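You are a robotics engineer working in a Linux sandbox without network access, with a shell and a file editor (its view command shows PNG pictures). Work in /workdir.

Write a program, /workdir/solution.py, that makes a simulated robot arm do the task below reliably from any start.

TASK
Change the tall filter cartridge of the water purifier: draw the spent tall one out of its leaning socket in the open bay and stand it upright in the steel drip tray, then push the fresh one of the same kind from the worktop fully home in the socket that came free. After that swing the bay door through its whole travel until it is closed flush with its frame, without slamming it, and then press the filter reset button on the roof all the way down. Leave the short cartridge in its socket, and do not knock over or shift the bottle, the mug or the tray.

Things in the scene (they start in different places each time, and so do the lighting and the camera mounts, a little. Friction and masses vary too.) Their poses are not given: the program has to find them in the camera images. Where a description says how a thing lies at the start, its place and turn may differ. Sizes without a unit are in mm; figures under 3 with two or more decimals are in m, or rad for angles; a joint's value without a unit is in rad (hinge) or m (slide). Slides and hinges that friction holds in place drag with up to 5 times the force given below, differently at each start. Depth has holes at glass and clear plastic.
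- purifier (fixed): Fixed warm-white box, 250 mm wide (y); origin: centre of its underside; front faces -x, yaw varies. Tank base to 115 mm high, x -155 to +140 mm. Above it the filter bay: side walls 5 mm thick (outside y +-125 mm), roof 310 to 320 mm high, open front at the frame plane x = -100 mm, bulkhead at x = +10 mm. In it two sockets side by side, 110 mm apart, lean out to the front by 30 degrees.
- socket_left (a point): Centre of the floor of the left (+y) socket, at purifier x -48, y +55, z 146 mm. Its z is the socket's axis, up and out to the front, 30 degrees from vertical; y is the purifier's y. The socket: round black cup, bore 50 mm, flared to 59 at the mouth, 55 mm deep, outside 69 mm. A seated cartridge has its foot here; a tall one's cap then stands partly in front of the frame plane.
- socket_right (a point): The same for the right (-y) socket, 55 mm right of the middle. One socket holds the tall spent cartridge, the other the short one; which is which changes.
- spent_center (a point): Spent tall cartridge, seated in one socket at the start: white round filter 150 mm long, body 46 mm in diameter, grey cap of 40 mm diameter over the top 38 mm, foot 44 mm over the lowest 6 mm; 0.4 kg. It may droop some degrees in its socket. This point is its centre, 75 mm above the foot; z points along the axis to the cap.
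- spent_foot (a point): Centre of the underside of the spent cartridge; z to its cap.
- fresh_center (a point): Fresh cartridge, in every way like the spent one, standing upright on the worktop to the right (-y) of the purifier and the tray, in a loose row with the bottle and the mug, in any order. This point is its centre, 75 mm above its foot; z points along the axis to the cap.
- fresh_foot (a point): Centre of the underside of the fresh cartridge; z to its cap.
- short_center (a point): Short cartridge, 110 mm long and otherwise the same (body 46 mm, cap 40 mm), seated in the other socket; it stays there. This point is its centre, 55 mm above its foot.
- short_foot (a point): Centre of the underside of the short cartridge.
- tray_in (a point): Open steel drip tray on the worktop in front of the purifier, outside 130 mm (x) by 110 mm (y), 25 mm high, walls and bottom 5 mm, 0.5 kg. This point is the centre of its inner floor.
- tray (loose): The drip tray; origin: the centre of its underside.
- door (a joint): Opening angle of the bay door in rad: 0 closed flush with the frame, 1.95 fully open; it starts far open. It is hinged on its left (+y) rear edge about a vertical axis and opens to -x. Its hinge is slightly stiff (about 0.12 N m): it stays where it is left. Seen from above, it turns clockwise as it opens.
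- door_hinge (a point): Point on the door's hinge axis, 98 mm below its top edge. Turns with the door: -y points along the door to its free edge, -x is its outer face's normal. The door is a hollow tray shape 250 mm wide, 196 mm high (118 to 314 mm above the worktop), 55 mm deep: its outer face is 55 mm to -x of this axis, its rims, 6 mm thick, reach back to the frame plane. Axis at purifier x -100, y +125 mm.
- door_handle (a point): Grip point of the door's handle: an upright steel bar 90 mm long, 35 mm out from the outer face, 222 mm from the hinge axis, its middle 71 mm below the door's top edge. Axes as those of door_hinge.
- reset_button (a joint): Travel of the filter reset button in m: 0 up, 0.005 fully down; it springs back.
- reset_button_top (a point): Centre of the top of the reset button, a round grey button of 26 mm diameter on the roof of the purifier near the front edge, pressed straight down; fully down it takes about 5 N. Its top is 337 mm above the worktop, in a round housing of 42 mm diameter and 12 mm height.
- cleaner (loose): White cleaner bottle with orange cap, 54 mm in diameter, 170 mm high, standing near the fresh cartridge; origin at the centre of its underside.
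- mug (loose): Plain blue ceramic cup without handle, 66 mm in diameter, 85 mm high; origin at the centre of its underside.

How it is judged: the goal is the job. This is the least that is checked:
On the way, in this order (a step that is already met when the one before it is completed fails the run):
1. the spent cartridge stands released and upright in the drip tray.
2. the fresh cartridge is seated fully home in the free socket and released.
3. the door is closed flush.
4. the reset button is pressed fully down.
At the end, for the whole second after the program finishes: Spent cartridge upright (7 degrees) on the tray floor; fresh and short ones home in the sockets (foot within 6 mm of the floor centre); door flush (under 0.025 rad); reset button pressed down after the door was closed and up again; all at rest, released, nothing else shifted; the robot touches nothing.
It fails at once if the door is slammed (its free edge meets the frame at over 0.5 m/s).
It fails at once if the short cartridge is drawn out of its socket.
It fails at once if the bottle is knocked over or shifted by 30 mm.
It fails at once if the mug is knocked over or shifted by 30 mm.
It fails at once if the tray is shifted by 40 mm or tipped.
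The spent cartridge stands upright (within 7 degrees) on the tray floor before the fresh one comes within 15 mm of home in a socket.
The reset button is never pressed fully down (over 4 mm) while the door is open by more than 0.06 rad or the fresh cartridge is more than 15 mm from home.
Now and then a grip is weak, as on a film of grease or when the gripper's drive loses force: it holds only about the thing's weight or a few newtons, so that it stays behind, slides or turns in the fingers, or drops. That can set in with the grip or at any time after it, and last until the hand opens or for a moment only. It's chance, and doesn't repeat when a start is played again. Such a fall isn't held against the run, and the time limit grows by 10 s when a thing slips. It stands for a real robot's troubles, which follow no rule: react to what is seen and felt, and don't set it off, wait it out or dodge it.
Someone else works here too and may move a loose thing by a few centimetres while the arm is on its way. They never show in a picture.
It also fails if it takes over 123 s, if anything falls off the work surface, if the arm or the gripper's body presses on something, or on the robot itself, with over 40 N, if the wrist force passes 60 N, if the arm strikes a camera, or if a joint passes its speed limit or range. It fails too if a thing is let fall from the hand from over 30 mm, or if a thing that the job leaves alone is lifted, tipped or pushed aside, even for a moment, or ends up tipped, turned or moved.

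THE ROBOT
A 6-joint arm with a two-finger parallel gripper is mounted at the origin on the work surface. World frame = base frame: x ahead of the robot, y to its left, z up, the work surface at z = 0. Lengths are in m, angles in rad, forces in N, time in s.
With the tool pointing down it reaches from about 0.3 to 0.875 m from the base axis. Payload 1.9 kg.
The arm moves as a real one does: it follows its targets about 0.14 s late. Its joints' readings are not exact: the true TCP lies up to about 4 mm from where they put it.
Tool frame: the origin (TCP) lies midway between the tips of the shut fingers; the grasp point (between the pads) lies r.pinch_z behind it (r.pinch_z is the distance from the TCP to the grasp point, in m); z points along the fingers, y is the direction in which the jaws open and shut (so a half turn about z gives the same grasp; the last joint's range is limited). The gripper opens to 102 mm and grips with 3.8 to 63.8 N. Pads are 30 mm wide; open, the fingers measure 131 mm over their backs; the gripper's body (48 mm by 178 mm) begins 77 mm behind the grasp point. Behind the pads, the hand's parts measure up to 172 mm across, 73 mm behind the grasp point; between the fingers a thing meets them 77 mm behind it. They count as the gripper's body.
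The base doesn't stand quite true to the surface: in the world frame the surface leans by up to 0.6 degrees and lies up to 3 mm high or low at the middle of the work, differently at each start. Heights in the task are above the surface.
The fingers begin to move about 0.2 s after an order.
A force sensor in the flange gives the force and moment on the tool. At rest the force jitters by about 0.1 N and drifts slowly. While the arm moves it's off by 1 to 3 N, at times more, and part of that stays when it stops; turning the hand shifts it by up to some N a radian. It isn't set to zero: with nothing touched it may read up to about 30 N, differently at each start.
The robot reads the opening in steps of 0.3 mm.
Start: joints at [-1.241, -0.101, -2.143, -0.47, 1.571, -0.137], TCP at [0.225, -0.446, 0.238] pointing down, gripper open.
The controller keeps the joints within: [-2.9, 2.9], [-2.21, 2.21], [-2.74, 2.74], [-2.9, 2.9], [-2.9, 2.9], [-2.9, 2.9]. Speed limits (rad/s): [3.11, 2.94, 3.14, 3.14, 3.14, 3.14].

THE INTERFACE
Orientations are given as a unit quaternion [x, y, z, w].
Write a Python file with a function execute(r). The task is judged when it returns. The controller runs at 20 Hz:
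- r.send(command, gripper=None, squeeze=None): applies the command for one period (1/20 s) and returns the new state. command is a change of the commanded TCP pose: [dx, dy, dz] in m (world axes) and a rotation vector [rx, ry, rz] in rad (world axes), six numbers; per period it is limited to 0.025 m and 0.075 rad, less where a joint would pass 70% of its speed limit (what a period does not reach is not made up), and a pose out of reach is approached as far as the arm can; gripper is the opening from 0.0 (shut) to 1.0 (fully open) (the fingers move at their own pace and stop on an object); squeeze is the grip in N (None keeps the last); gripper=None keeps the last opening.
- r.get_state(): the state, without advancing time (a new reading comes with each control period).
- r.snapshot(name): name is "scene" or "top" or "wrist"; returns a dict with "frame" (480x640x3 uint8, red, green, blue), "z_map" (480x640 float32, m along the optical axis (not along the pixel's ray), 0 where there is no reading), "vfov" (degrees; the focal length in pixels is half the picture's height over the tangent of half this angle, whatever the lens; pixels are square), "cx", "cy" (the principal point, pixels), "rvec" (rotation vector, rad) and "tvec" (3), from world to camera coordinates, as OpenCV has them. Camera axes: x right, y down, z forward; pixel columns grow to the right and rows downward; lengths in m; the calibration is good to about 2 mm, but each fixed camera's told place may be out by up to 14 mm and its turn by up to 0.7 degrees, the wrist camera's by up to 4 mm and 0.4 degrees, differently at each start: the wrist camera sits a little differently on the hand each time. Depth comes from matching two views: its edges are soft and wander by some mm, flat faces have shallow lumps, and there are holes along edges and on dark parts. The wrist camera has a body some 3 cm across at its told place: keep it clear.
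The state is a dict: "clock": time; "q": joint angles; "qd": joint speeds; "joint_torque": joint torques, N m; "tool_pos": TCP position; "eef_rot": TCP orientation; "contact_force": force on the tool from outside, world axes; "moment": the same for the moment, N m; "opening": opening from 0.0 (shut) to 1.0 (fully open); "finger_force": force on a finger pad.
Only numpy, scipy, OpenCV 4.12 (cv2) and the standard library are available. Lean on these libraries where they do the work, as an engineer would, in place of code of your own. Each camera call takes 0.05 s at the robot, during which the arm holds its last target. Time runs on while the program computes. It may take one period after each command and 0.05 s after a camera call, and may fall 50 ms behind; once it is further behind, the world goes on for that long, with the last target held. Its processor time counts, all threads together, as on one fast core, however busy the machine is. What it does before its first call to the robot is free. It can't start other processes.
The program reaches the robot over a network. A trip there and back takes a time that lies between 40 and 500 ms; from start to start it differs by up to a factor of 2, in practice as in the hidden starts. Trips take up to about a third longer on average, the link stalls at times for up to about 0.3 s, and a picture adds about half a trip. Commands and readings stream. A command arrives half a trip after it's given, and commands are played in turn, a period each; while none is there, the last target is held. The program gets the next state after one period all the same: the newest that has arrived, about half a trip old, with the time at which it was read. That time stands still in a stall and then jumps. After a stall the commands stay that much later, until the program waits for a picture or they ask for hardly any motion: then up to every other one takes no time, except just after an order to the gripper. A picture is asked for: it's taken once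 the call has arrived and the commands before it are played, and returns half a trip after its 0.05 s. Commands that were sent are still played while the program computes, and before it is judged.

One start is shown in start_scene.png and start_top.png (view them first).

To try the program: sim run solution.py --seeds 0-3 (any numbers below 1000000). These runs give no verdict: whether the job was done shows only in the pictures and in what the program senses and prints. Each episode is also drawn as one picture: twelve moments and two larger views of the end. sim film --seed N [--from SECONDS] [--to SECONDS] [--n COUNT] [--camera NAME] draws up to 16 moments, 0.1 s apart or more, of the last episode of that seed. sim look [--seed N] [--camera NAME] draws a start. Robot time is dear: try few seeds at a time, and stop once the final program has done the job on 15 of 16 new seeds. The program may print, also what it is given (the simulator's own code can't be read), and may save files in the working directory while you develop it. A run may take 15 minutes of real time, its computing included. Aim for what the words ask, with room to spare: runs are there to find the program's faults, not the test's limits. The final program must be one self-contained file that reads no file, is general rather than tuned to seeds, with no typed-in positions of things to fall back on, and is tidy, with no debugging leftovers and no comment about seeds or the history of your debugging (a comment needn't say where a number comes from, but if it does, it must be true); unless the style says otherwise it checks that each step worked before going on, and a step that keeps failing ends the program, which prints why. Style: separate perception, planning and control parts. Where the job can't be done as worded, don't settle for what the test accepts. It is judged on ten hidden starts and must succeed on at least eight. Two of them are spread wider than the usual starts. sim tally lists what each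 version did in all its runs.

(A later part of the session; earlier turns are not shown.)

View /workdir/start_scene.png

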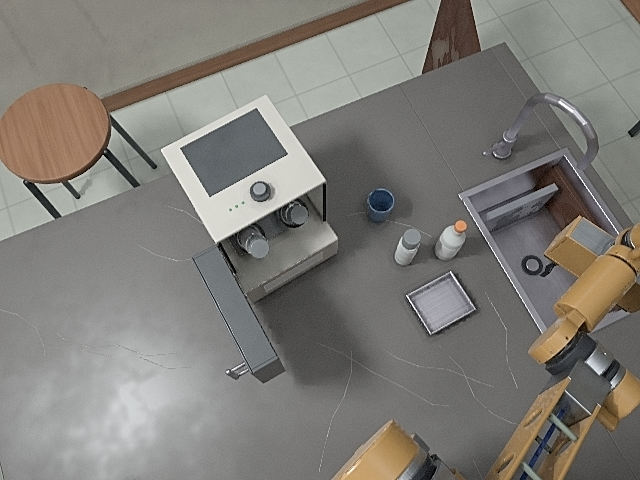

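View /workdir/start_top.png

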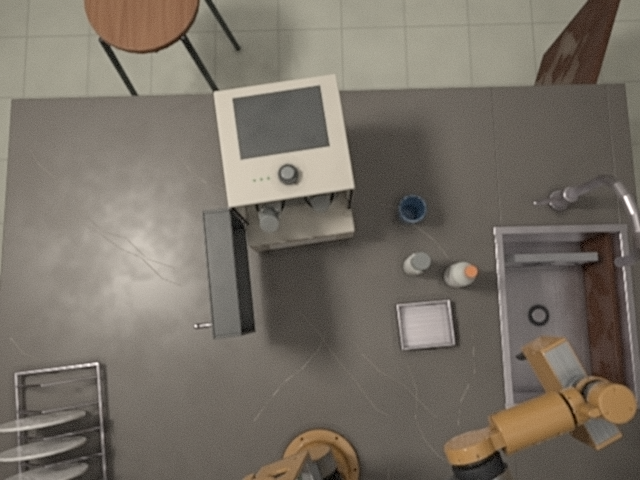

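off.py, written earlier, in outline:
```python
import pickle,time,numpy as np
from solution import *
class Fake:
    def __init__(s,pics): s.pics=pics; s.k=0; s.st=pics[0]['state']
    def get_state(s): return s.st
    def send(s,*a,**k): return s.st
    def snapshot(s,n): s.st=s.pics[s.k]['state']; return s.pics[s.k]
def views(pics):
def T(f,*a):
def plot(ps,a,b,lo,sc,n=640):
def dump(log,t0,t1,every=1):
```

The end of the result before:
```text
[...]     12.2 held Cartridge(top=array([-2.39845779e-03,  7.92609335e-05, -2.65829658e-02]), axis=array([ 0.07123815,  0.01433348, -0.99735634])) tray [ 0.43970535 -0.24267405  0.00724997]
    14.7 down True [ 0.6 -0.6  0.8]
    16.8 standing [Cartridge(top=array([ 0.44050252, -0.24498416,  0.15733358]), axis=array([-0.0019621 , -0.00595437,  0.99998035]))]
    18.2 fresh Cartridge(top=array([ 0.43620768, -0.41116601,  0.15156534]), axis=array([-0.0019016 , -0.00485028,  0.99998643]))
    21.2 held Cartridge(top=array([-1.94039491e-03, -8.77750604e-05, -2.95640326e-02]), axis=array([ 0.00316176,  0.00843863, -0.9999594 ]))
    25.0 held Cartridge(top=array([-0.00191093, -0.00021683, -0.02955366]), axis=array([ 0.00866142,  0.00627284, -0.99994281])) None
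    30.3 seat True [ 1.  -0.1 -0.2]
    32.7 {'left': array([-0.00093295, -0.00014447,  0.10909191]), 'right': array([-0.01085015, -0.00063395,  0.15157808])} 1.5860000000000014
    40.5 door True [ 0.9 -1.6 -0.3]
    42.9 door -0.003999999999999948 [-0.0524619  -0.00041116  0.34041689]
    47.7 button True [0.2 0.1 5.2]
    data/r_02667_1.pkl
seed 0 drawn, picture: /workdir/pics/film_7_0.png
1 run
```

```bash
cd /workdir; python3 -c "
from off import *
log,pics=pickle.load(open('data/r_02667_1.pkl','rb'))
sheet(pics)
dump(log,9.4,16,2);print();dump(log,25,31.5,2);print();dump(log,35,42,3);print();dump(log,45,50,1)"
```

View /workdir/pics/a.png

```text
9.57 [548.7   5.  316.4] [-2.2  0.3  0.4] [ -1.8   8.6 -28.3] [0.18 1.58 0.19] 39.3 54.9 
9.63 [548.7   5.  316.5] [-12.9   1.5   0.8] [ -1.7   8.7 -28.5] [0.17 1.58 0.19] 39.3 54.9 
9.77 [548.7   5.  316.7] [-31.6   2.8   1.4] [ -2.1   8.4 -28.3] [0.18 1.58 0.18] 39.3 54.9 
9.83 [548.7   5.  316.8] [-52.1  -3.2   1. ] [ -1.8   8.2 -28.3] [0.16 1.57 0.19] 39.3 54.9 
9.96 [546.5   5.2 316.2] [-64.5 -18.4   1. ] [ -0.9   7.9 -28.4] [0.16 1.42 0.18] 39.3 54.9 
10.03 [540.1   5.8 315.3] [-66.  -43.1   2.4] [ -0.4  10.1 -29.8] [0.18 1.47 0.2 ] 39.3 54.9 
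10.15 [522.5   6.9 315.7] [-53.1 -73.7   3.3] [ -0.7  10.1 -28.9] [0.24 1.48 0.22] 39.3 54.9 
10.27 [500.8   2.7 316.3] [-36.1 -99.1   4. ] [ -3.    9.7 -29.3] [0.34 1.6  0.27] 39.3 54.9 
10.37 [485.5  -9.9 317.4] [ -25.3 -116.1    4.3] [ -3.9  10.  -29.7] [0.44 1.95 0.29] 39.3 55.0 
10.44 [477.7 -25.3 317.9] [ -22.2 -130.2    5.2] [ -3.3  12.4 -28.1] [0.44 1.51 0.27] 39.3 55.0 
10.57 [470.5 -60.  319.9] [ -19.6 -125.1    4.6] [ -1.4   9.2 -27. ] [0.31 1.16 0.18] 39.3 55.0 
10.67 [465.8 -90.  321.4] [ -19.3 -122.4    2. ] [ -0.3   9.5 -25.2] [0.32 0.98 0.16] 39.3 55.0 
10.73 [ 462.6 -109.8  322.3] [ -19.4 -121.4   -9.2] [ -1.    9.4 -26.8] [0.28 0.9  0.14] 39.3 55.0 
10.86 [ 456.8 -146.6  323.9] [-14.8 -95.4 -30.2] [ -1.8  10.1 -26.3] [0.32 0.66 0.14] 39.3 55.0 
10.97 [ 451.9 -178.5  325.3] [ -9.9 -65.7 -59.7] [ -0.1  11.2 -25.6] [0.29 0.47 0.11] 39.3 55.0 
11.05 [ 448.6 -202.   325.2] [ -6.6 -42.2 -89.6] [  1.1  10.7 -23.8] [0.15 0.33 0.1 ] 39.3 55.0 
11.16 [ 445.  -226.   317.3] [  -3.2  -18.1 -109.2] [ -1.3  11.1 -24.3] [0.08 0.23 0.08] 39.3 55.0 
11.27 [ 442.8 -240.1  298.5] [  -1.6   -3.6 -109.3] [ -1.2  10.3 -22.6] [0.11 0.23 0.09] 39.3 55.0 
11.37 [ 442.7 -245.   273.5] [ -1.9   1.6 -94.7] [ -0.3   9.7 -23.1] [0.1  0.07 0.07] 39.3 55.0 
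11.45 [ 442.4 -245.   248.8] [ -1.6   1.7 -72. ] [  0.1  10.5 -25.4] [0.22 0.08 0.08] 39.3 55.0 
11.53 [ 441.8 -244.6  224.5] [ -1.    1.3 -47.6] [ -0.1  10.7 -24.7] [0.21 0.05 0.07] 39.3 55.0 
11.67 [ 440.2 -243.5  193.7] [  0.6   0.1 -16.9] [ -0.1  10.5 -25.2] [0.2  0.05 0.06] 39.3 55.0 
12.38 [ 440.9 -243.7  177.4] [-0.1  0.4 -0.6] [ -0.3  11.8 -24.4] [0.23 0.08 0.07] 39.3 55.0 
12.45 [ 440.9 -243.6  177.2] [-0.   0.2 -1.1] [ -0.4  11.6 -24.2] [0.22 0.08 0.08] 39.3 55.0 
12.53 [ 440.9 -243.6  177.1] [ 0.3 -0.1 -4.7] [  0.   11.8 -24.1] [0.22 0.08 0.07] 39.3 55.0 
12.68 [ 440.9 -243.5  177. ] [  0.8  -0.5 -11.1] [ -0.   11.6 -24.3] [0.22 0.07 0.07] 39.3 55.0 
12.75 [ 440.9 -243.5  177. ] [  1.5  -0.9 -20.4] [ -0.2  11.6 -24.1] [0.22 0.07 0.06] 39.3 55.0 
12.88 [ 441.1 -243.7  176.9] [  1.8  -1.1 -29.8] [ -0.2  11.6 -23.8] [0.22 0.08 0.08] 39.3 55.0 
12.97 [ 441.6 -244.   175.2] [  1.6  -0.9 -35. ] [  0.3  10.7 -22.9] [0.21 0.09 0.07] 39.3 55.0 
13.08 [ 442.1 -244.4  169.1] [  1.1  -0.5 -32.9] [  0.8  11.7 -23.1] [0.27 0.11 0.08] 39.3 55.0 
13.14 [ 442.5 -244.6  164.6] [  0.8  -0.4 -29.7] [  0.3  10.4 -23.8] [0.25 0.13 0.07] 39.3 55.0 
13.28 [ 442.8 -244.8  151.6] [  0.5  -0.2 -16.9] [ -0.4  11.  -25.6] [0.27 0.18 0.08] 39.3 55.0 
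13.36 [ 442.6 -244.6  143.9] [ 0.7 -0.4 -9.6] [  0.2  11.3 -25.1] [0.33 0.21 0.09] 39.3 55.0 
13.48 [ 442.4 -244.4  136.3] [ 0.9 -0.6 -2.4] [ -0.9  11.9 -25.3] [0.35 0.25 0.1 ] 39.3 55.0 
13.58 [ 442.6 -244.5  134.1] [ 0.7 -0.5 -0.6] [ -0.1  11.4 -25.2] [0.37 0.26 0.09] 39.3 55.0 
13.67 [ 443.2 -245.   134.6] [ 0.1 -0.  -1.5] [  0.2  11.2 -25.1] [0.35 0.26 0.09] 39.3 55.0 
13.79 [ 443.7 -245.4  135.3] [-0.4  0.4 -2.5] [  0.1  11.1 -25.2] [0.35 0.24 0.11] 39.3 55.0 
13.87 [ 443.7 -245.4  135. ] [-0.4  0.4 -2.7] [  0.   11.3 -24.9] [0.36 0.26 0.1 ] 39.3 55.0 
13.98 [ 443.5 -245.2  134.2] [-0.2  0.2 -2.3] [ -0.3  11.5 -24.6] [0.38 0.27 0.1 ] 39.3 55.0 
14.07 [ 443.4 -245.2  133.6] [-0.1  0.2 -2.1] [ -0.   11.6 -25. ] [0.37 0.26 0.1 ] 39.3 55.0 
14.15 [ 443.4 -245.2  133.2] [-0.1  0.2 -2.1] [ -0.3  12.  -25. ] [0.37 0.26 0.1 ] 39.3 55.0 
14.26 [ 443.4 -245.2  132.7] [-0.1  0.1 -2. ] [ -0.3  11.4 -25. ] [0.37 0.27 0.11] 39.3 55.0 
14.38 [ 443.4 -245.2  132.2] [-0.1  0.2 -1.9] [ -0.3  11.2 -25. ] [0.37 0.27 0.1 ] 39.3 55.0 
14.49 [ 443.4 -245.2  131.8] [-0.1  0.2 -1.9] [ -0.   11.2 -24.9] [0.36 0.25 0.09] 39.3 55.0 
14.57 [ 443.6 -245.3  131.7] [-0.3  0.3 -2.2] [ -0.6  11.2 -22.4] [0.44 0.32 0.12] 39.3 55.0 
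14.65 [ 443.8 -245.4  131.7] [-0.5  0.4 -2.6] [ -0.9  11.4 -20.9] [0.51 0.4  0.11] 39.3 55.0 
14.78 [ 444.1 -245.6  131.6] [-0.8  0.6 -2.7] [ -1.3  12.2 -16.8] [0.69 0.51 0.12] 39.3 55.0 {'gripper': 0.6470588235294118, 'squeeze': 55.0}
14.88 [ 444.3 -245.8  131.6] [-1.   0.8 -2.7] [ -1.9  12.4 -13.2] [0.81 0.6  0.13] 39.3 55.0 
14.98 [ 444.6 -246.1  131.7] [-1.3  1.1 -2.8] [ -2.6  13.3 -10.8] [0.99 0.71 0.14] 39.3 55.0 
15.08 [ 444.9 -246.3  131.6] [-1.5  1.2 -2.7] [ -2.7  12.7 -10. ] [0.77 0.69 0.14] 39.3 55.0 
15.19 [ 445.1 -246.4  131.6] [-1.8  1.4 -2.7] [-3.  13.2 -7.6] [0.94 0.75 0.14] 39.3 55.0 
15.28 [ 444.7 -246.2  131.1] [-1.4  1.2 -2.2] [  0.1  11.  -20.1] [0.31 0.22 0.1 ] 44.0 0.0 
15.37 [ 443.9 -245.6  129.9] [-0.6  0.6 -0.9] [ -0.2  11.  -21. ] [0.31 0.24 0.1 ] 60.6 0.0 
15.48 [ 443.6 -245.4  129.2] [-0.1  0.2  6. ] [ -0.6  11.  -20.5] [0.3  0.24 0.1 ] 65.6 0.0 
15.54 [ 443.5 -245.3  129.2] [ 0.6 -0.2 20.9] [ -0.3  10.8 -20.6] [0.3  0.23 0.1 ] 66.0 0.0 
15.68 [ 443.4 -245.2  129. ] [ 1.2 -0.7 44.4] [  0.5  10.9 -20.7] [0.31 0.23 0.11] 66.0 0.0 
15.78 [ 443.1 -245.   128.7] [ 1.  -0.6 69. ] [  0.5  11.1 -20.9] [0.29 0.21 0.1 ] 66.0 0.0 
15.87 [ 441.9 -244.1  129.5] [ 1.6 -1.1 84.1] [ -0.2  11.8 -21.8] [0.34 0.24 0.11] 66.0 0.0 
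15.98 [ 442.1 -244.3  141.5] [ 1.2 -0.7 79.1] [  0.   11.6 -21.8] [0.32 0.24 0.1 ] 66.0 0.0 

25.19 [552.4   3.5 320.3] [ 0.1  0.1 -0.4] [ -2.    9.  -28.4] [0.2  1.52 0.2 ] 39.3 55.0 
25.29 [552.4   3.5 320.3] [ 0.4  0.1 -1.1] [ -2.    8.8 -28. ] [0.19 1.52 0.2 ] 39.3 55.0 
25.38 [552.4   3.5 320.2] [ 1.6 -0.1 -3. ] [ -2.1   8.9 -28.6] [0.2  1.52 0.21] 39.3 55.0 
25.49 [552.5   3.5 320. ] [ 3.2 -0.3 -5.5] [ -1.7   9.1 -28.2] [0.2  1.51 0.2 ] 39.3 55.0 
25.58 [552.5   3.5 320. ] [ 5.1 -0.5 -8.7] [ -1.8   8.9 -28.5] [0.19 1.53 0.21] 39.3 55.0 
25.69 [553.2   3.4 319.9] [  5.8  -0.6 -11. ] [ -2.4   8.8 -27.3] [0.19 1.51 0.21] 39.3 55.0 
25.79 [554.5   3.3 318.2] [  5.7  -0.6 -11.4] [ -2.2   8.8 -27.4] [0.2  1.51 0.21] 39.3 55.0 
25.89 [556.2   3.4 315.4] [  5.3  -0.8 -10.8] [ -2.1   9.1 -27.6] [0.19 1.51 0.2 ] 39.3 55.0 
25.99 [557.8   3.4 311.8] [ 4.9 -0.9 -9.3] [ -2.2   8.6 -27. ] [0.2  1.49 0.19] 39.3 55.0 
26.09 [558.8   3.3 309. ] [ 5.2 -1.  -8.7] [ -1.7   8.5 -27.5] [0.21 1.52 0.2 ] 39.3 55.0 
26.19 [559.9   3.  307.3] [ 5.4 -0.8 -9.2] [ -2.4   8.6 -27.9] [0.18 1.5  0.2 ] 39.3 55.0 
26.29 [560.9   2.7 305. ] [ 5.6 -0.7 -9. ] [ -2.    8.9 -28.5] [0.18 1.53 0.2 ] 39.3 55.0 
26.39 [562.    2.5 302.6] [ 5.7 -0.5 -8.8] [ -2.    8.2 -27.6] [0.19 1.54 0.2 ] 39.3 55.0 
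26.46 [563.    2.3 301.3] [ 6.  -0.5 -9.6] [ -2.1   8.4 -27.7] [0.18 1.53 0.19] 39.3 55.0 
26.58 [564.7   2.1 298.9] [ 5.5 -0.4 -9.3] [ -2.3   8.4 -27.8] [0.18 1.53 0.19] 39.3 55.0 
26.67 [565.8   2.  297.2] [ 5.7 -0.5 -9.8] [ -2.    9.  -27.9] [0.2  1.53 0.2 ] 39.3 55.0 
26.77 [567.2   1.8 294.9] [ 5.6 -0.4 -9.7] [ -1.9   8.4 -28. ] [0.19 1.5  0.19] 39.3 55.0 
26.88 [568.5   1.7 292.7] [ 5.5 -0.4 -9.7] [ -2.3   8.4 -27.8] [0.17 1.52 0.19] 39.3 55.0 
26.92 [569.    1.6 291.8] [  6.3  -0.5 -10.9] [ -2.    8.7 -28.1] [0.17 1.52 0.2 ] 39.3 55.0 
26.92 [569.    1.6 291.8] [  7.5  -0.6 -13.1] [ -2.    8.7 -28.1] [0.17 1.52 0.2 ] 39.3 55.0 
27.18 [572.4   1.2 286.1] [ 5.4 -0.3 -9.5] [ -1.6   8.9 -27.6] [0.2  1.5  0.19] 39.3 55.0 
27.28 [573.2   1.1 284.1] [ 5.9 -0.4 -9.6] [ -1.    9.1 -28.6] [0.21 1.51 0.21] 39.3 55.0 
27.38 [573.7   1.1 283.9] [  6.6  -0.4 -11.6] [ -1.6   8.9 -28.1] [0.19 1.52 0.18] 39.3 55.0 
27.49 [575.    0.9 282.8] [  6.6  -0.4 -12.7] [ -1.5   9.4 -27.1] [0.21 1.48 0.21] 39.3 55.0 
27.59 [576.1   0.8 280.1] [  6.7  -0.4 -12.1] [ -2.    9.6 -27.4] [0.21 1.52 0.2 ] 39.3 55.0 
27.68 [577.2   0.7 277.6] [  6.9  -0.4 -11.8] [ -2.2   8.8 -28.6] [0.21 1.54 0.2 ] 39.3 55.0 
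27.77 [578.3   0.5 275.8] [  7.1  -0.4 -12.2] [ -2.    8.8 -27.7] [0.19 1.54 0.2 ] 39.3 55.0 
27.88 [579.8   0.3 273.5] [  6.7  -0.3 -11.8] [ -2.3   9.2 -27.9] [0.21 1.52 0.22] 39.3 55.0 
27.95 [580.6   0.2 272.1] [  6.7  -0.3 -11.7] [ -2.3   8.3 -27.4] [0.2  1.53 0.2 ] 39.3 55.0 
28.06 [581.9   0.1 269.7] [  5.7  -0.2 -10.1] [ -1.5   8.7 -27.4] [0.19 1.51 0.19] 39.3 55.0 
28.17 [583.3  -0.  267.4] [ 4.4 -0.1 -7.9] [ -1.6   9.4 -27.8] [0.19 1.53 0.21] 39.3 55.0 
28.29 [584.9  -0.1 264.7] [ 3.1 -0.1 -5.6] [ -2.1   9.2 -27.5] [0.2  1.51 0.21] 39.3 55.0 
28.38 [585.9  -0.1 262.8] [ 2.2 -0.  -3.9] [ -1.2   8.7 -27.6] [0.2  1.49 0.2 ] 39.3 55.0 
28.42 [586.3  -0.1 262.1] [ 2.  -0.  -3.6] [ -2.1   9.  -27.3] [0.21 1.51 0.19] 39.3 55.0 
28.42 [586.3  -0.1 262.1] [ 2.3 -0.1 -4. ] [ -2.1   9.  -27.3] [0.21 1.51 0.19] 39.3 55.0 
28.65 [587.7  -0.2 259.7] [ 1.1  0.  -1.9] [ -0.9   8.7 -27.8] [0.21 1.5  0.19] 39.3 55.0 
28.75 [587.9  -0.3 259.6] [ 1.   0.  -2.2] [ -1.6   9.1 -27.8] [0.21 1.5  0.2 ] 39.3 55.0 
28.83 [588.1  -0.3 259.5] [ 1.1  0.  -2.3] [ -1.3   9.3 -28.1] [0.21 1.49 0.21] 39.3 55.0 
28.98 [588.2  -0.3 259.2] [ 1.1  0.  -2.4] [ -1.4   9.1 -27.8] [0.19 1.51 0.21] 39.3 55.0 
29.08 [588.4  -0.3 258.8] [ 1.1  0.  -2.4] [ -1.7   9.  -27.6] [0.2  1.51 0.19] 39.3 55.0 
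29.18 [588.6  -0.4 258.3] [ 1.2  0.  -2.3] [ -1.6   8.6 -27.7] [0.21 1.52 0.21] 39.3 55.0 
29.29 [588.8  -0.4 257.9] [ 1.1  0.  -2.2] [ -1.6   8.5 -28. ] [0.2  1.51 0.2 ] 39.3 55.0 
29.38 [589.   -0.4 257.6] [ 1.2  0.  -2.2] [ -1.6   8.5 -28. ] [0.2  1.52 0.21] 39.3 55.0 
29.47 [589.2  -0.4 257.4] [ 1.2  0.  -2.3] [ -1.6   8.9 -27.7] [0.17 1.51 0.2 ] 39.3 55.0 
29.59 [589.4  -0.4 256.9] [ 1.1  0.  -2.2] [ -2.3   9.  -27.9] [0.19 1.54 0.2 ] 39.3 55.0 
29.66 [589.5  -0.5 256.6] [ 1.2  0.  -2.3] [ -1.7   8.6 -28.3] [0.2  1.52 0.21] 39.3 55.0 
29.79 [589.8  -0.5 256.2] [ 1.1  0.  -2.2] [ -1.9   9.4 -28.2] [0.2  1.52 0.2 ] 39.3 55.0 
29.89 [590.   -0.5 255.8] [ 1.2  0.1 -2.2] [ -1.8   9.3 -28. ] [0.2  1.52 0.22] 39.3 55.0 
29.93 [590.1  -0.5 255.7] [ 1.3  0.1 -2.4] [ -1.9   9.3 -27.9] [0.22 1.53 0.2 ] 39.3 55.0 
30.07 [590.4  -0.6 255.2] [ 1.2  0.1 -2.3] [ -1.6   8.8 -27.9] [0.19 1.51 0.2 ] 39.3 55.0 
30.15 [590.7  -0.6 255.2] [ 1.1  0.  -2.6] [ -3.2   8.6 -25.5] [0.12 1.58 0.16] 39.3 55.0 
30.15 [590.7  -0.6 255.2] [ 1.3  0.  -3. ] [ -3.2   8.6 -25.5] [0.12 1.58 0.16] 39.3 55.0 
30.37 [591.4  -0.6 255.7] [ 0.7  0.1 -3.6] [-10.1   9.2 -18.6] [0.12 2.26 0.11] 39.3 55.0 {'gripper': 0.6470588235294118, 'squeeze': 55.0}
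30.48 [591.8  -0.6 256. ] [ 0.3  0.1 -3.8] [-12.9   9.3 -16.1] [0.12 2.53 0.07] 39.3 55.0 
30.56 [592.1  -0.7 256.1] [-0.   0.1 -4. ] [-15.3   9.2 -13.6] [0.11 2.73 0.07] 39.3 55.0 
30.69 [592.6  -0.7 256.5] [-0.5  0.2 -4.4] [-18.6   9.6 -10. ] [0.15 3.05 0.05] 39.3 55.0 
30.77 [592.9  -0.7 256.7] [-0.8  0.2 -4.6] [-20.6  10.3  -7.9] [0.14 3.25 0.05] 39.3 55.0 
30.88 [593.3  -0.8 256.9] [-1.2  0.2 -4.8] [-21.3   9.7  -6.3] [ 0.1   3.13 -0.  ] 39.3 55.0 
30.98 [593.5  -0.8 257.1] [-1.5  0.2 -5. ] [-22.4   9.8  -5.1] [0.13 3.24 0.02] 39.3 55.0 
31.07 [593.2  -0.7 255.6] [-1.2  0.2 -3.5] [ -2.5   8.5 -24.4] [0.13 1.05 0.2 ] 49.3 0.0 
31.19 [593.   -0.7 254. ] [-2.   0.2 -0. ] [ -1.4   8.8 -23.8] [0.13 0.97 0.19] 64.6 0.0 
31.28 [592.9  -0.6 253.6] [-7.   0.8  9.9] [ -1.1   9.  -23.9] [0.13 0.97 0.19] 65.6 0.0 
31.36 [592.7  -0.6 253.2] [-16.7   2.9  27.2] [ -1.3   8.8 -23.7] [0.13 0.98 0.19] 66.0 0.0 
31.48 [592.4  -0.5 252.7] [-34.2  11.1  50.4] [ -1.3   8.8 -23.7] [0.13 0.99 0.18] 66.0 0.0 

35.05 [458.5 293.  289.3] [ -0.7 -11.2  -1.6] [ 11.6   9.2 -20.8] [ 0.4  -0.22  0.14] 0.3 0.0 
35.21 [459.  293.  288.3] [ -3.2 -21.1  -0.6] [ 11.5   9.7 -19.8] [ 0.42 -0.2   0.11] 0.3 0.0 
35.33 [458.5 289.2 288.1] [ -7.8 -31.7  -0.4] [ 11.4   9.5 -19.5] [ 0.42 -0.22  0.13] 0.3 0.0 
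35.46 [457.9 282.5 288.1] [-14.4 -43.6  -0.4] [ 11.    9.1 -19.5] [ 0.4  -0.21  0.13] 0.3 0.0 
35.65 [454.9 269.7 288.2] [-17.1 -50.9  -0.6] [  8.8  14.9 -20.1] [1.31 0.36 0.03] 0.3 2.0 
35.81 [449.  254.7 288.1] [-14.7 -56.5  -0.7] [  8.4  15.8 -20.1] [1.21 0.42 0.04] 0.3 2.0 
35.92 [443.9 241.4 288. ] [-10.7 -64.1  -0.7] [  6.9  14.3 -20. ] [1.13 0.43 0.05] 0.3 1.9 
36.09 [437.2 217.9 288. ] [ -2.7 -61.4  -0.7] [  5.7  14.9 -20.8] [1.06 0.52 0.06] 0.3 1.9 
36.26 [433.8 194.9 288. ] [  4.4 -58.9  -0.7] [  2.2  14.5 -21.5] [0.94 0.78 0.03] 0.3 2.0 
36.40 [433.2 175.2 287.9] [ 11.  -59.1  -0.6] [  1.8  15.9 -21. ] [0.86 0.92 0.03] 0.3 2.0 
36.56 [434.9 153.1 287.8] [ 17.4 -56.2  -0.5] [  0.6  13.6 -19.9] [0.72 1.06 0.03] 0.3 2.0 
36.70 [438.7 133.7 287.7] [ 24.  -54.9  -0.3] [ -1.6  13.7 -19.6] [0.6  1.13 0.01] 0.3 2.0 
36.86 [445.  112.7 287.6] [ 30.1 -50.8  -0.2] [  2.   14.8 -20.7] [0.96 0.12 0.1 ] 0.3 1.2 
36.98 [451.2  97.8 287.5] [ 38.  -51.2   0. ] [ -1.3  13.6 -18.3] [0.51 0.84 0.03] 0.3 1.7 
37.15 [463.1  76.3 287.3] [ 39.6 -42.    0.3] [ -5.8  11.1 -17.9] [ 0.12  1.22 -0.  ] 0.3 2.0 
37.27 [472.6  63.1 287.2] [ 38.9 -35.7   0.3] [ -5.3   9.8 -18.3] [-0.03  1.23 -0.01] 0.3 2.0 
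37.46 [490.4  43.5 287. ] [ 25.3 -18.9   0.5] [ -6.8   7.7 -19.2] [-0.22  1.15 -0.01] 0.3 2.0 
37.61 [503.1  32.3 287. ] [ 16.4 -10.2   0.6] [ -5.3   9.4 -19.7] [0.12 0.77 0.03] 0.3 1.5 
37.73 [510.  27. 287.] [12.1 -6.6  0.6] [ -5.2   9.6 -17.8] [0.16 0.71 0.05] 0.3 1.4 
37.91 [515.2  23.4 287. ] [ 7.9 -3.7  0.6] [ -7.5   6.9 -20.3] [-0.29  1.05 -0.  ] 0.3 1.8 
38.05 [519.1  21.5 287.2] [ 4.  -1.7  0.4] [ -7.6   7.1 -21.2] [-0.3   1.03  0.01] 0.3 1.8 
38.21 [522.   20.  287.3] [ 1.1 -0.3  0.3] [ -6.5   6.2 -21. ] [-0.32  0.99 -0.02] 0.3 1.7 
38.30 [522.7  19.7 287.3] [0.5 0.  0.2] [ -6.2   7.  -21.9] [-0.27  0.97 -0.01] 0.3 1.7 
38.50 [523.   19.8 287.6] [ 0.1 -0.1 -0. ] [ -5.9   7.8 -22.1] [-0.09  0.9   0.01] 0.3 1.6 
38.65 [523.1  19.8 287.7] [ 0.2 -0.1 -0.1] [ -5.8   8.4 -22.6] [-0.01  0.87  0.02] 0.3 1.5 
38.80 [523.1  19.8 287.6] [ 0.8 -0.1 -0.1] [ -6.2   7.6 -22. ] [-0.15  0.93  0.01] 0.3 1.6 
38.95 [523.1  19.8 287.6] [ 1.4 -0.2 -0.1] [ -6.1   7.8 -22.1] [-0.13  0.93  0.  ] 0.3 1.6 
39.11 [523.5  19.7 287.7] [ 1.6 -0.1 -0.1] [ -6.6   8.2 -22.2] [-0.16  0.96  0.  ] 0.3 1.7 
39.23 [523.9  19.5 287.7] [ 1.8 -0.  -0.2] [ -7.3   8.  -21.8] [-0.19  1.    0.02] 0.3 1.7 
39.38 [524.6  19.3 287.8] [ 1.7  0.1 -0.2] [ -7.3   7.2 -21.2] [-0.35  1.1   0.06] 0.3 2.0 
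39.56 [525.3  19.2 287.8] [ 1.6  0.1 -0.3] [ -7.5   7.  -20.8] [-0.37  1.14  0.06] 0.3 2.0 
39.70 [525.9  19.2 287.9] [ 1.6  0.1 -0.3] [ -7.    7.9 -20.2] [-0.24  1.04  0.05] 0.3 1.9 
39.83 [526.4  19.1 287.9] [ 1.7  0.1 -0.3] [ -7.4   7.2 -20.1] [-0.37  1.12  0.06] 0.3 2.0 
40.01 [527.1  19.  287.9] [ 1.6  0.2 -0.4] [ -8.6   6.5 -19.9] [-0.5   1.31  0.04] 0.3 2.5 
40.15 [527.6  18.8 287.9] [ 1.7  0.2 -0.4] [ -9.3   6.3 -20.1] [-0.55  1.4   0.06] 0.3 2.7 
40.30 [528.2  18.7 287.9] [ 1.7  0.4 -0.4] [ -9.2   6.3 -19.8] [-0.55  1.38  0.06] 0.3 2.6 
40.44 [528.8  18.6 288. ] [ 1.7  0.3 -0.4] [ -9.2   6.2 -19.7] [-0.53  1.39  0.05] 0.3 2.6 
40.58 [529.1  18.5 287.9] [ 1.5  0.4 -0.3] [-24.8   7.1 -12. ] [-0.32  4.45  0.15] 0.3 10.5 
40.76 [529.2  18.5 287.9] [ 1.5  0.4 -0.3] [-36.2   7.8  -6. ] [-0.16  6.61  0.25] 0.3 16.2 
40.91 [529.2  18.5 287.8] [ 1.4  0.4 -0.3] [-46.8   8.5  -0.4] [-0.    8.56  0.31] 0.3 21.4 
41.07 [529.2  18.5 287.9] [ 0.7  0.4 -0.3] [-47.6   8.5  -0.1] [0.01 8.71 0.32] 0.3 21.8 
41.21 [529.2  18.5 287.9] [-5.7  0.5 -0.3] [-47.8   8.5  -0.2] [0.01 8.71 0.31] 0.3 21.8 
41.35 [529.2  18.5 287.8] [-15.1   0.6   9.1] [-47.7   8.5  -0.4] [0.01 8.71 0.32] 0.3 21.8 
41.50 [528.9  18.7 288.1] [-19.3   0.5  37.4] [ -4.4   9.6 -21.1] [0.08 0.35 0.07] 0.3 0.3 
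41.64 [523.6  19.1 289.5] [-10.    2.8  74.9] [ -3.2   8.9 -20.5] [0.13 0.17 0.07] 0.3 0.0 
41.76 [515.3  19.3 296.9] [18.7 14.6 91. ] [ -3.    9.8 -21.2] [0.13 0.2  0.07] 0.3 0.0 
41.95 [509.9  19.3 330.8] [49.8 30.3 62.3] [ -4.1   7.9 -20.9] [0.12 0.24 0.07] 0.3 0.0 

45.03 [649.3  48.2 349.3] [-0.   0.2 -1.9] [ -3.5   8.9 -19.4] [0.13 0.19 0.06] 0.3 0.0 
45.08 [649.3  48.2 349. ] [-0.   0.2 -1.8] [ -3.5   8.5 -19.8] [0.11 0.2  0.07] 0.3 0.0 
45.14 [649.3  48.2 348.8] [-0.   0.1 -1.8] [ -3.7   8.4 -19.9] [0.11 0.19 0.05] 0.3 0.0 
45.18 [649.3  48.2 348.6] [-0.   0.1 -1.8] [ -3.3   8.5 -19.9] [0.1  0.2  0.06] 0.3 0.0 
45.23 [649.3  48.2 348.5] [-0.   0.2 -1.9] [ -3.1   8.2 -19.8] [0.12 0.19 0.06] 0.3 0.0 
45.29 [649.3  48.2 348.2] [-0.1  0.1 -1.8] [ -3.7   8.9 -20. ] [0.12 0.21 0.07] 0.3 0.0 
45.33 [649.3  48.2 348.1] [-0.   0.2 -1.9] [ -3.5   8.7 -20.1] [0.12 0.2  0.07] 0.3 0.0 
45.35 [649.3  48.2 348. ] [-0.   0.2 -2. ] [ -3.7   8.5 -19.8] [0.12 0.21 0.07] 0.3 0.0 
45.44 [649.3  48.2 347.6] [-0.   0.2 -1.8] [ -3.6   8.4 -20. ] [0.12 0.2  0.07] 0.3 0.0 
45.49 [649.3  48.2 347.4] [-0.   0.2 -1.8] [ -3.4   8.2 -19.8] [0.12 0.21 0.06] 0.3 0.0 
45.54 [649.3  48.2 347.2] [-0.   0.2 -1.8] [ -3.5   8.3 -20.1] [0.12 0.19 0.08] 0.3 0.0 
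45.56 [649.3  48.2 347.1] [-0.   0.2 -1.9] [ -3.7   8.3 -19.8] [0.12 0.2  0.06] 0.3 0.0 
45.56 [649.3  48.2 347.1] [-0.   0.2 -2.1] [ -3.7   8.3 -19.8] [0.12 0.2  0.06] 0.3 0.0 
45.66 [649.3  48.2 346.7] [-0.   0.2 -1.9] [ -3.7   8.6 -19.8] [0.12 0.21 0.06] 0.3 0.0 
45.74 [649.3  48.2 346.4] [-0.   0.2 -1.8] [ -3.7   8.7 -19.6] [0.13 0.2  0.06] 0.3 0.0 
45.78 [649.3  48.2 346.2] [-0.   0.2 -1.8] [ -3.8   8.8 -19.6] [0.13 0.19 0.07] 0.3 0.0 
45.83 [649.3  48.2 346. ] [-0.   0.2 -1.8] [ -3.4   8.7 -19.7] [0.14 0.2  0.07] 0.3 0.0 
45.88 [649.3  48.2 345.9] [-0.   0.2 -2. ] [ -3.7   9.  -19.5] [0.14 0.21 0.08] 0.3 0.0 
45.92 [649.3  48.2 345.9] [-0.   0.1 -2.1] [ -3.7   9.1 -19.5] [0.14 0.2  0.07] 0.3 0.0 
45.98 [649.3  48.2 345.8] [-0.1  0.2 -2.2] [ -3.6   9.  -19.7] [0.13 0.2  0.07] 0.3 0.0 
46.04 [649.4  48.2 345.6] [-0.1  0.2 -2.2] [ -3.3   8.9 -19.8] [0.13 0.19 0.07] 0.3 0.0 
46.09 [649.4  48.2 345.3] [-0.1  0.1 -2.1] [ -3.6   8.8 -19.4] [0.12 0.19 0.06] 0.3 0.0 
46.13 [649.3  48.2 345.2] [-0.   0.1 -2.2] [ -3.6   9.  -19.3] [0.13 0.19 0.07] 0.3 0.0 
46.17 [649.3  48.2 345. ] [-0.   0.2 -2.2] [ -3.6   8.9 -19.4] [0.14 0.2  0.08] 0.3 0.0 
46.22 [649.3  48.2 344.8] [-0.   0.1 -2.2] [ -3.2   8.7 -19.4] [0.12 0.2  0.07] 0.3 0.0 
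46.29 [649.4  48.2 344.6] [-0.1  0.1 -2.2] [ -4.7   8.9 -18.4] [0.15 0.46 0.07] 0.3 0.7 
46.33 [649.4  48.2 344.5] [-0.1  0.2 -2.3] [ -5.2   8.9 -18. ] [0.15 0.5  0.08] 0.3 0.7 
46.38 [649.4  48.2 344.4] [-0.1  0.2 -2.4] [ -5.1   8.8 -18.1] [0.15 0.51 0.07] 0.3 0.8 
46.44 [649.4  48.2 344.2] [-0.1  0.1 -2.4] [ -5.3   9.1 -18. ] [0.15 0.55 0.07] 0.3 0.8 
46.49 [649.4  48.2 343.9] [-0.1  0.2 -2.4] [ -5.3   9.2 -18.2] [0.16 0.55 0.07] 0.3 0.9 
46.54 [649.4  48.2 343.8] [-0.1  0.1 -2.4] [ -5.6   9.2 -17.8] [0.15 0.6  0.06] 0.3 1.0 
46.58 [649.4  48.2 343.5] [-0.1  0.1 -2.3] [ -5.    8.7 -17.4] [0.17 0.59 0.07] 0.3 1.1 
46.64 [649.4  48.2 343.3] [-0.1  0.1 -2.3] [ -5.3   8.8 -17.2] [0.18 0.63 0.06] 0.3 1.1 
46.69 [649.4  48.2 343. ] [-0.1  0.2 -2.2] [ -5.6   9.1 -17. ] [0.18 0.65 0.07] 0.3 1.2 
46.74 [649.4  48.2 342.9] [-0.1  0.2 -2.3] [ -5.9   8.7 -17.1] [0.18 0.69 0.07] 0.3 1.3 
46.77 [649.4  48.2 342.8] [-0.1  0.2 -2.4] [ -5.8   9.1 -17. ] [0.19 0.7  0.07] 0.3 1.3 
46.79 [649.4  48.2 342.7] [-0.1  0.2 -2.5] [ -5.5   9.3 -16.6] [0.2  0.7  0.07] 0.3 1.4 
46.84 [649.4  48.2 342.5] [-0.1  0.2 -2.5] [ -5.6   9.3 -16.7] [0.2  0.71 0.07] 0.3 1.4 
46.94 [649.4  48.2 342. ] [-0.1  0.2 -2.3] [ -5.9   9.3 -16.4] [0.22 0.78 0.06] 0.3 1.6 
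46.99 [649.4  48.2 341.9] [-0.1  0.2 -2.3] [ -6.    9.4 -16.5] [0.24 0.8  0.07] 0.3 1.6 
47.04 [649.4  48.2 341.7] [-0.1  0.2 -2.3] [ -6.1   9.4 -16.2] [0.23 0.83 0.07] 0.3 1.7 
47.09 [649.4  48.2 341.5] [-0.1  0.2 -2.3] [ -6.4   9.9 -15.7] [0.23 0.85 0.07] 0.3 1.8 
47.14 [649.4  48.2 341.3] [-0.1  0.1 -2.3] [ -6.4   9.8 -15.6] [0.26 0.88 0.07] 0.3 1.8 
47.17 [649.4  48.2 341.1] [-0.1  0.2 -2.3] [ -6.5   9.7 -15.4] [0.25 0.9  0.07] 0.3 1.9 
47.23 [649.4  48.2 340.9] [-0.1  0.2 -2.3] [ -6.7   9.6 -15.7] [0.26 0.93 0.07] 0.3 2.0 
47.26 [649.4  48.2 340.8] [-0.1  0.2 -2.4] [ -6.8   9.9 -15.3] [0.27 0.94 0.07] 0.3 2.0 
47.31 [649.4  48.2 340.6] [-0.1  0.1 -2.4] [ -6.8   9.9 -15.1] [0.28 0.99 0.08] 0.3 2.1 
47.39 [649.4  48.2 340.3] [-0.1  0.1 -2.3] [ -7.2   9.7 -14.7] [0.28 1.01 0.07] 0.3 2.2 
47.44 [649.4  48.2 340. ] [-0.1  0.1 -2.2] [ -7.1   9.8 -14.7] [0.29 1.04 0.07] 0.3 2.3 
47.46 [649.4  48.2 340. ] [-0.1  0.2 -2.4] [ -7.3   9.9 -14.5] [0.28 1.04 0.07] 0.3 2.3 
47.48 [649.4  48.2 339.9] [-0.1  0.2 -2.5] [ -7.7   9.7 -14.7] [0.27 1.05 0.08] 0.3 2.3 
47.57 [649.4  48.2 339.6] [-0.1  0.1 -2.4] [ -9.1  10.  -12.7] [0.29 1.46 0.07] 0.3 3.4 
47.61 [649.4  48.2 339.6] [-0.1  0.2 -2.6] [-11.    9.9 -11.5] [0.3  1.83 0.08] 0.3 4.1 
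47.66 [649.5  48.2 339.6] [-0.1  0.2 -2.8] [-12.7   9.8  -9.8] [0.3  2.21 0.08] 0.3 4.9 
47.74 [649.5  48.2 339.5] [-0.2  0.1 -2.7] [-15.8   9.7  -6.7] [0.3  2.89 0.08] 0.3 6.3 
47.78 [649.5  48.2 339.5] [-0.2  0.2 -2.7] [-17.1   9.7  -5.7] [0.31 3.23 0.08] 0.3 7.0 
47.83 [649.5  48.2 339.5] [-0.2  0.1 -2.7] [-19.1   9.7  -3.9] [0.32 3.64 0.08] 0.3 7.9 
47.88 [649.6  48.2 339.5] [-0.2  0.1 -2.7] [-20.3  10.   -2.3] [0.32 3.96 0.08] 0.3 8.6 
47.93 [649.6  48.2 339.4] [-0.3  0.1 -2.6] [-22.3   9.9  -0.3] [0.32 4.42 0.08] 0.3 9.6 
47.98 [649.6  48.2 339.4] [-0.3  0.2 -2.6] [-21.7   9.6  -0.5] [0.3  4.22 0.08] 0.3 9.8 
48.02 [649.8  48.2 339.5] [-0.4  0.1 -2.7] [-18.6   9.8  -2.2] [0.29 3.67 0.07] 0.3 8.6 
48.09 [649.8  48.2 339.4] [-0.5  0.2 -2.6] [-21.8   9.5   0.6] [0.29 4.37 0.08] 0.3 10.3 
48.14 [649.9  48.2 339.4] [-0.5  0.2 -2.6] [-23.8   9.5   2.1] [0.29 4.7  0.09] 0.3 10.9 
48.19 [649.9  48.2 339.4] [-0.5  0.2 -2.6] [-23.5   9.5   1.8] [0.3  4.69 0.08] 0.3 10.8 
48.23 [649.9  48.2 339.4] [-0.5  0.1 -1.9] [-23.7   9.3   1.8] [0.29 4.67 0.07] 0.3 10.8 
48.27 [649.9  48.2 339.4] [-0.5  0.2 -0.5] [-23.8   9.3   2. ] [0.29 4.68 0.08] 0.3 10.8 
48.33 [649.9  48.2 339.4] [-0.5  0.2  1.7] [-23.6   9.3   2.3] [0.29 4.7  0.08] 0.3 10.8 
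48.38 [649.9  48.2 339.4] [-0.5  0.1  4.5] [-23.8   9.4   2.1] [0.3  4.71 0.07] 0.3 10.8 
48.43 [649.9  48.2 339.4] [-0.5  0.1  8.1] [-23.8   9.4   2. ] [0.3  4.72 0.08] 0.3 10.8 
48.48 [649.9  48.2 339.4] [-0.5  0.1 12.4] [-23.6   9.6   2.1] [0.29 4.71 0.07] 0.3 10.8 
48.54 [649.9  48.2 339.4] [-0.5  0.1 17.4] [-23.7   9.5   2. ] [0.29 4.69 0.08] 0.3 10.8 
48.59 [649.9  48.2 339.4] [-0.6  0.1 22.4] [-22.7   9.4   0.8] [0.3  4.5  0.07] 0.3 10.1 
48.62 [649.8  48.2 339.5] [-0.5  0.1 27.3] [-20.3   9.3  -1.9] [0.28 3.96 0.07] 0.3 8.9 
48.69 [649.6  48.2 339.7] [-0.4  0.1 32.1] [ -6.3   9.5 -14.6] [0.27 0.95 0.07] 0.3 2.4 
48.74 [649.6  48.2 340.6] [-0.4  0.1 36.2] [ -3.8   9.6 -15.6] [0.25 0.39 0.06] 0.3 2.0 
48.78 [649.6  48.2 341.9] [-0.4  0.1 39.6] [ -2.7   9.5 -17.7] [0.2  0.08 0.06] 0.3 1.6 
48.84 [649.5  48.2 344.8] [-0.4  0.1 40.7] [ -2.5   9.1 -18.7] [0.14 0.04 0.06] 0.3 0.3 
48.89 [649.2  48.2 347.7] [-0.2  0.1 41.1] [ -3.1   8.9 -20.8] [0.13 0.19 0.06] 0.3 0.0 
48.93 [649.1  48.2 350.8] [-0.1  0.1 40.5] [ -2.8   8.6 -21. ] [0.12 0.18 0.06] 0.3 0.0 
48.98 [649.1  48.2 354.8] [-0.1  0.1 38.4] [ -2.7   8.5 -20. ] [0.14 0.18 0.07] 0.3 0.0 
48.99 [649.1  48.2 356.5] [-0.2  0.  37.8] [ -2.8   7.9 -20.2] [0.14 0.2  0.07] 0.3 0.0 
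49.04 [649.3  48.2 362.1] [-0.3  0.  32.7] [ -2.9   8.4 -19.6] [0.14 0.2  0.07] 0.3 0.0 
49.14 [649.5  48.2 373.2] [-0.5  0.1 21.6] [ -4.7  10.1 -19.8] [0.15 0.21 0.07] 0.3 0.0 
49.19 [649.5  48.2 378.2] [-0.5  0.1 16.6] [ -4.1   9.5 -19.7] [0.15 0.21 0.06] 0.3 0.0 
49.24 [649.5  48.2 382.7] [-0.5  0.  12.1] [ -3.3   9.6 -19.9] [0.15 0.19 0.05] 0.3 0.0 
49.28 [649.4  48.2 385.9] [-0.5  0.1  8.9] [ -3.2   9.  -19.9] [0.12 0.19 0.06] 0.3 0.0 
49.31 [649.4  48.2 387.5] [-0.4  0.   7.3] [ -3.    9.4 -18.9] [0.13 0.18 0.06] 0.3 0.0 
49.38 [649.3  48.2 391. ] [-0.3  0.   3.8] [ -2.8   8.9 -19.8] [0.12 0.18 0.06] 0.3 0.0 
49.42 [649.2  48.2 392.8] [-0.3  0.   2. ] [ -3.4   8.6 -19.8] [0.11 0.2  0.08] 0.3 0.0 
49.49 [649.1  48.2 394.1] [-0.2  0.1  0.7] [ -3.4   8.8 -20. ] [0.12 0.18 0.06] 0.3 0.0 
49.54 [649.1  48.1 394.4] [-0.1  0.1  0.4] [ -3.4   9.  -20.3] [0.13 0.18 0.07] 0.3 0.0 
49.58 [649.   48.1 394.4] [-0.   0.2  0.3] [ -3.6   9.  -20.3] [0.12 0.19 0.07] 0.3 0.0
```

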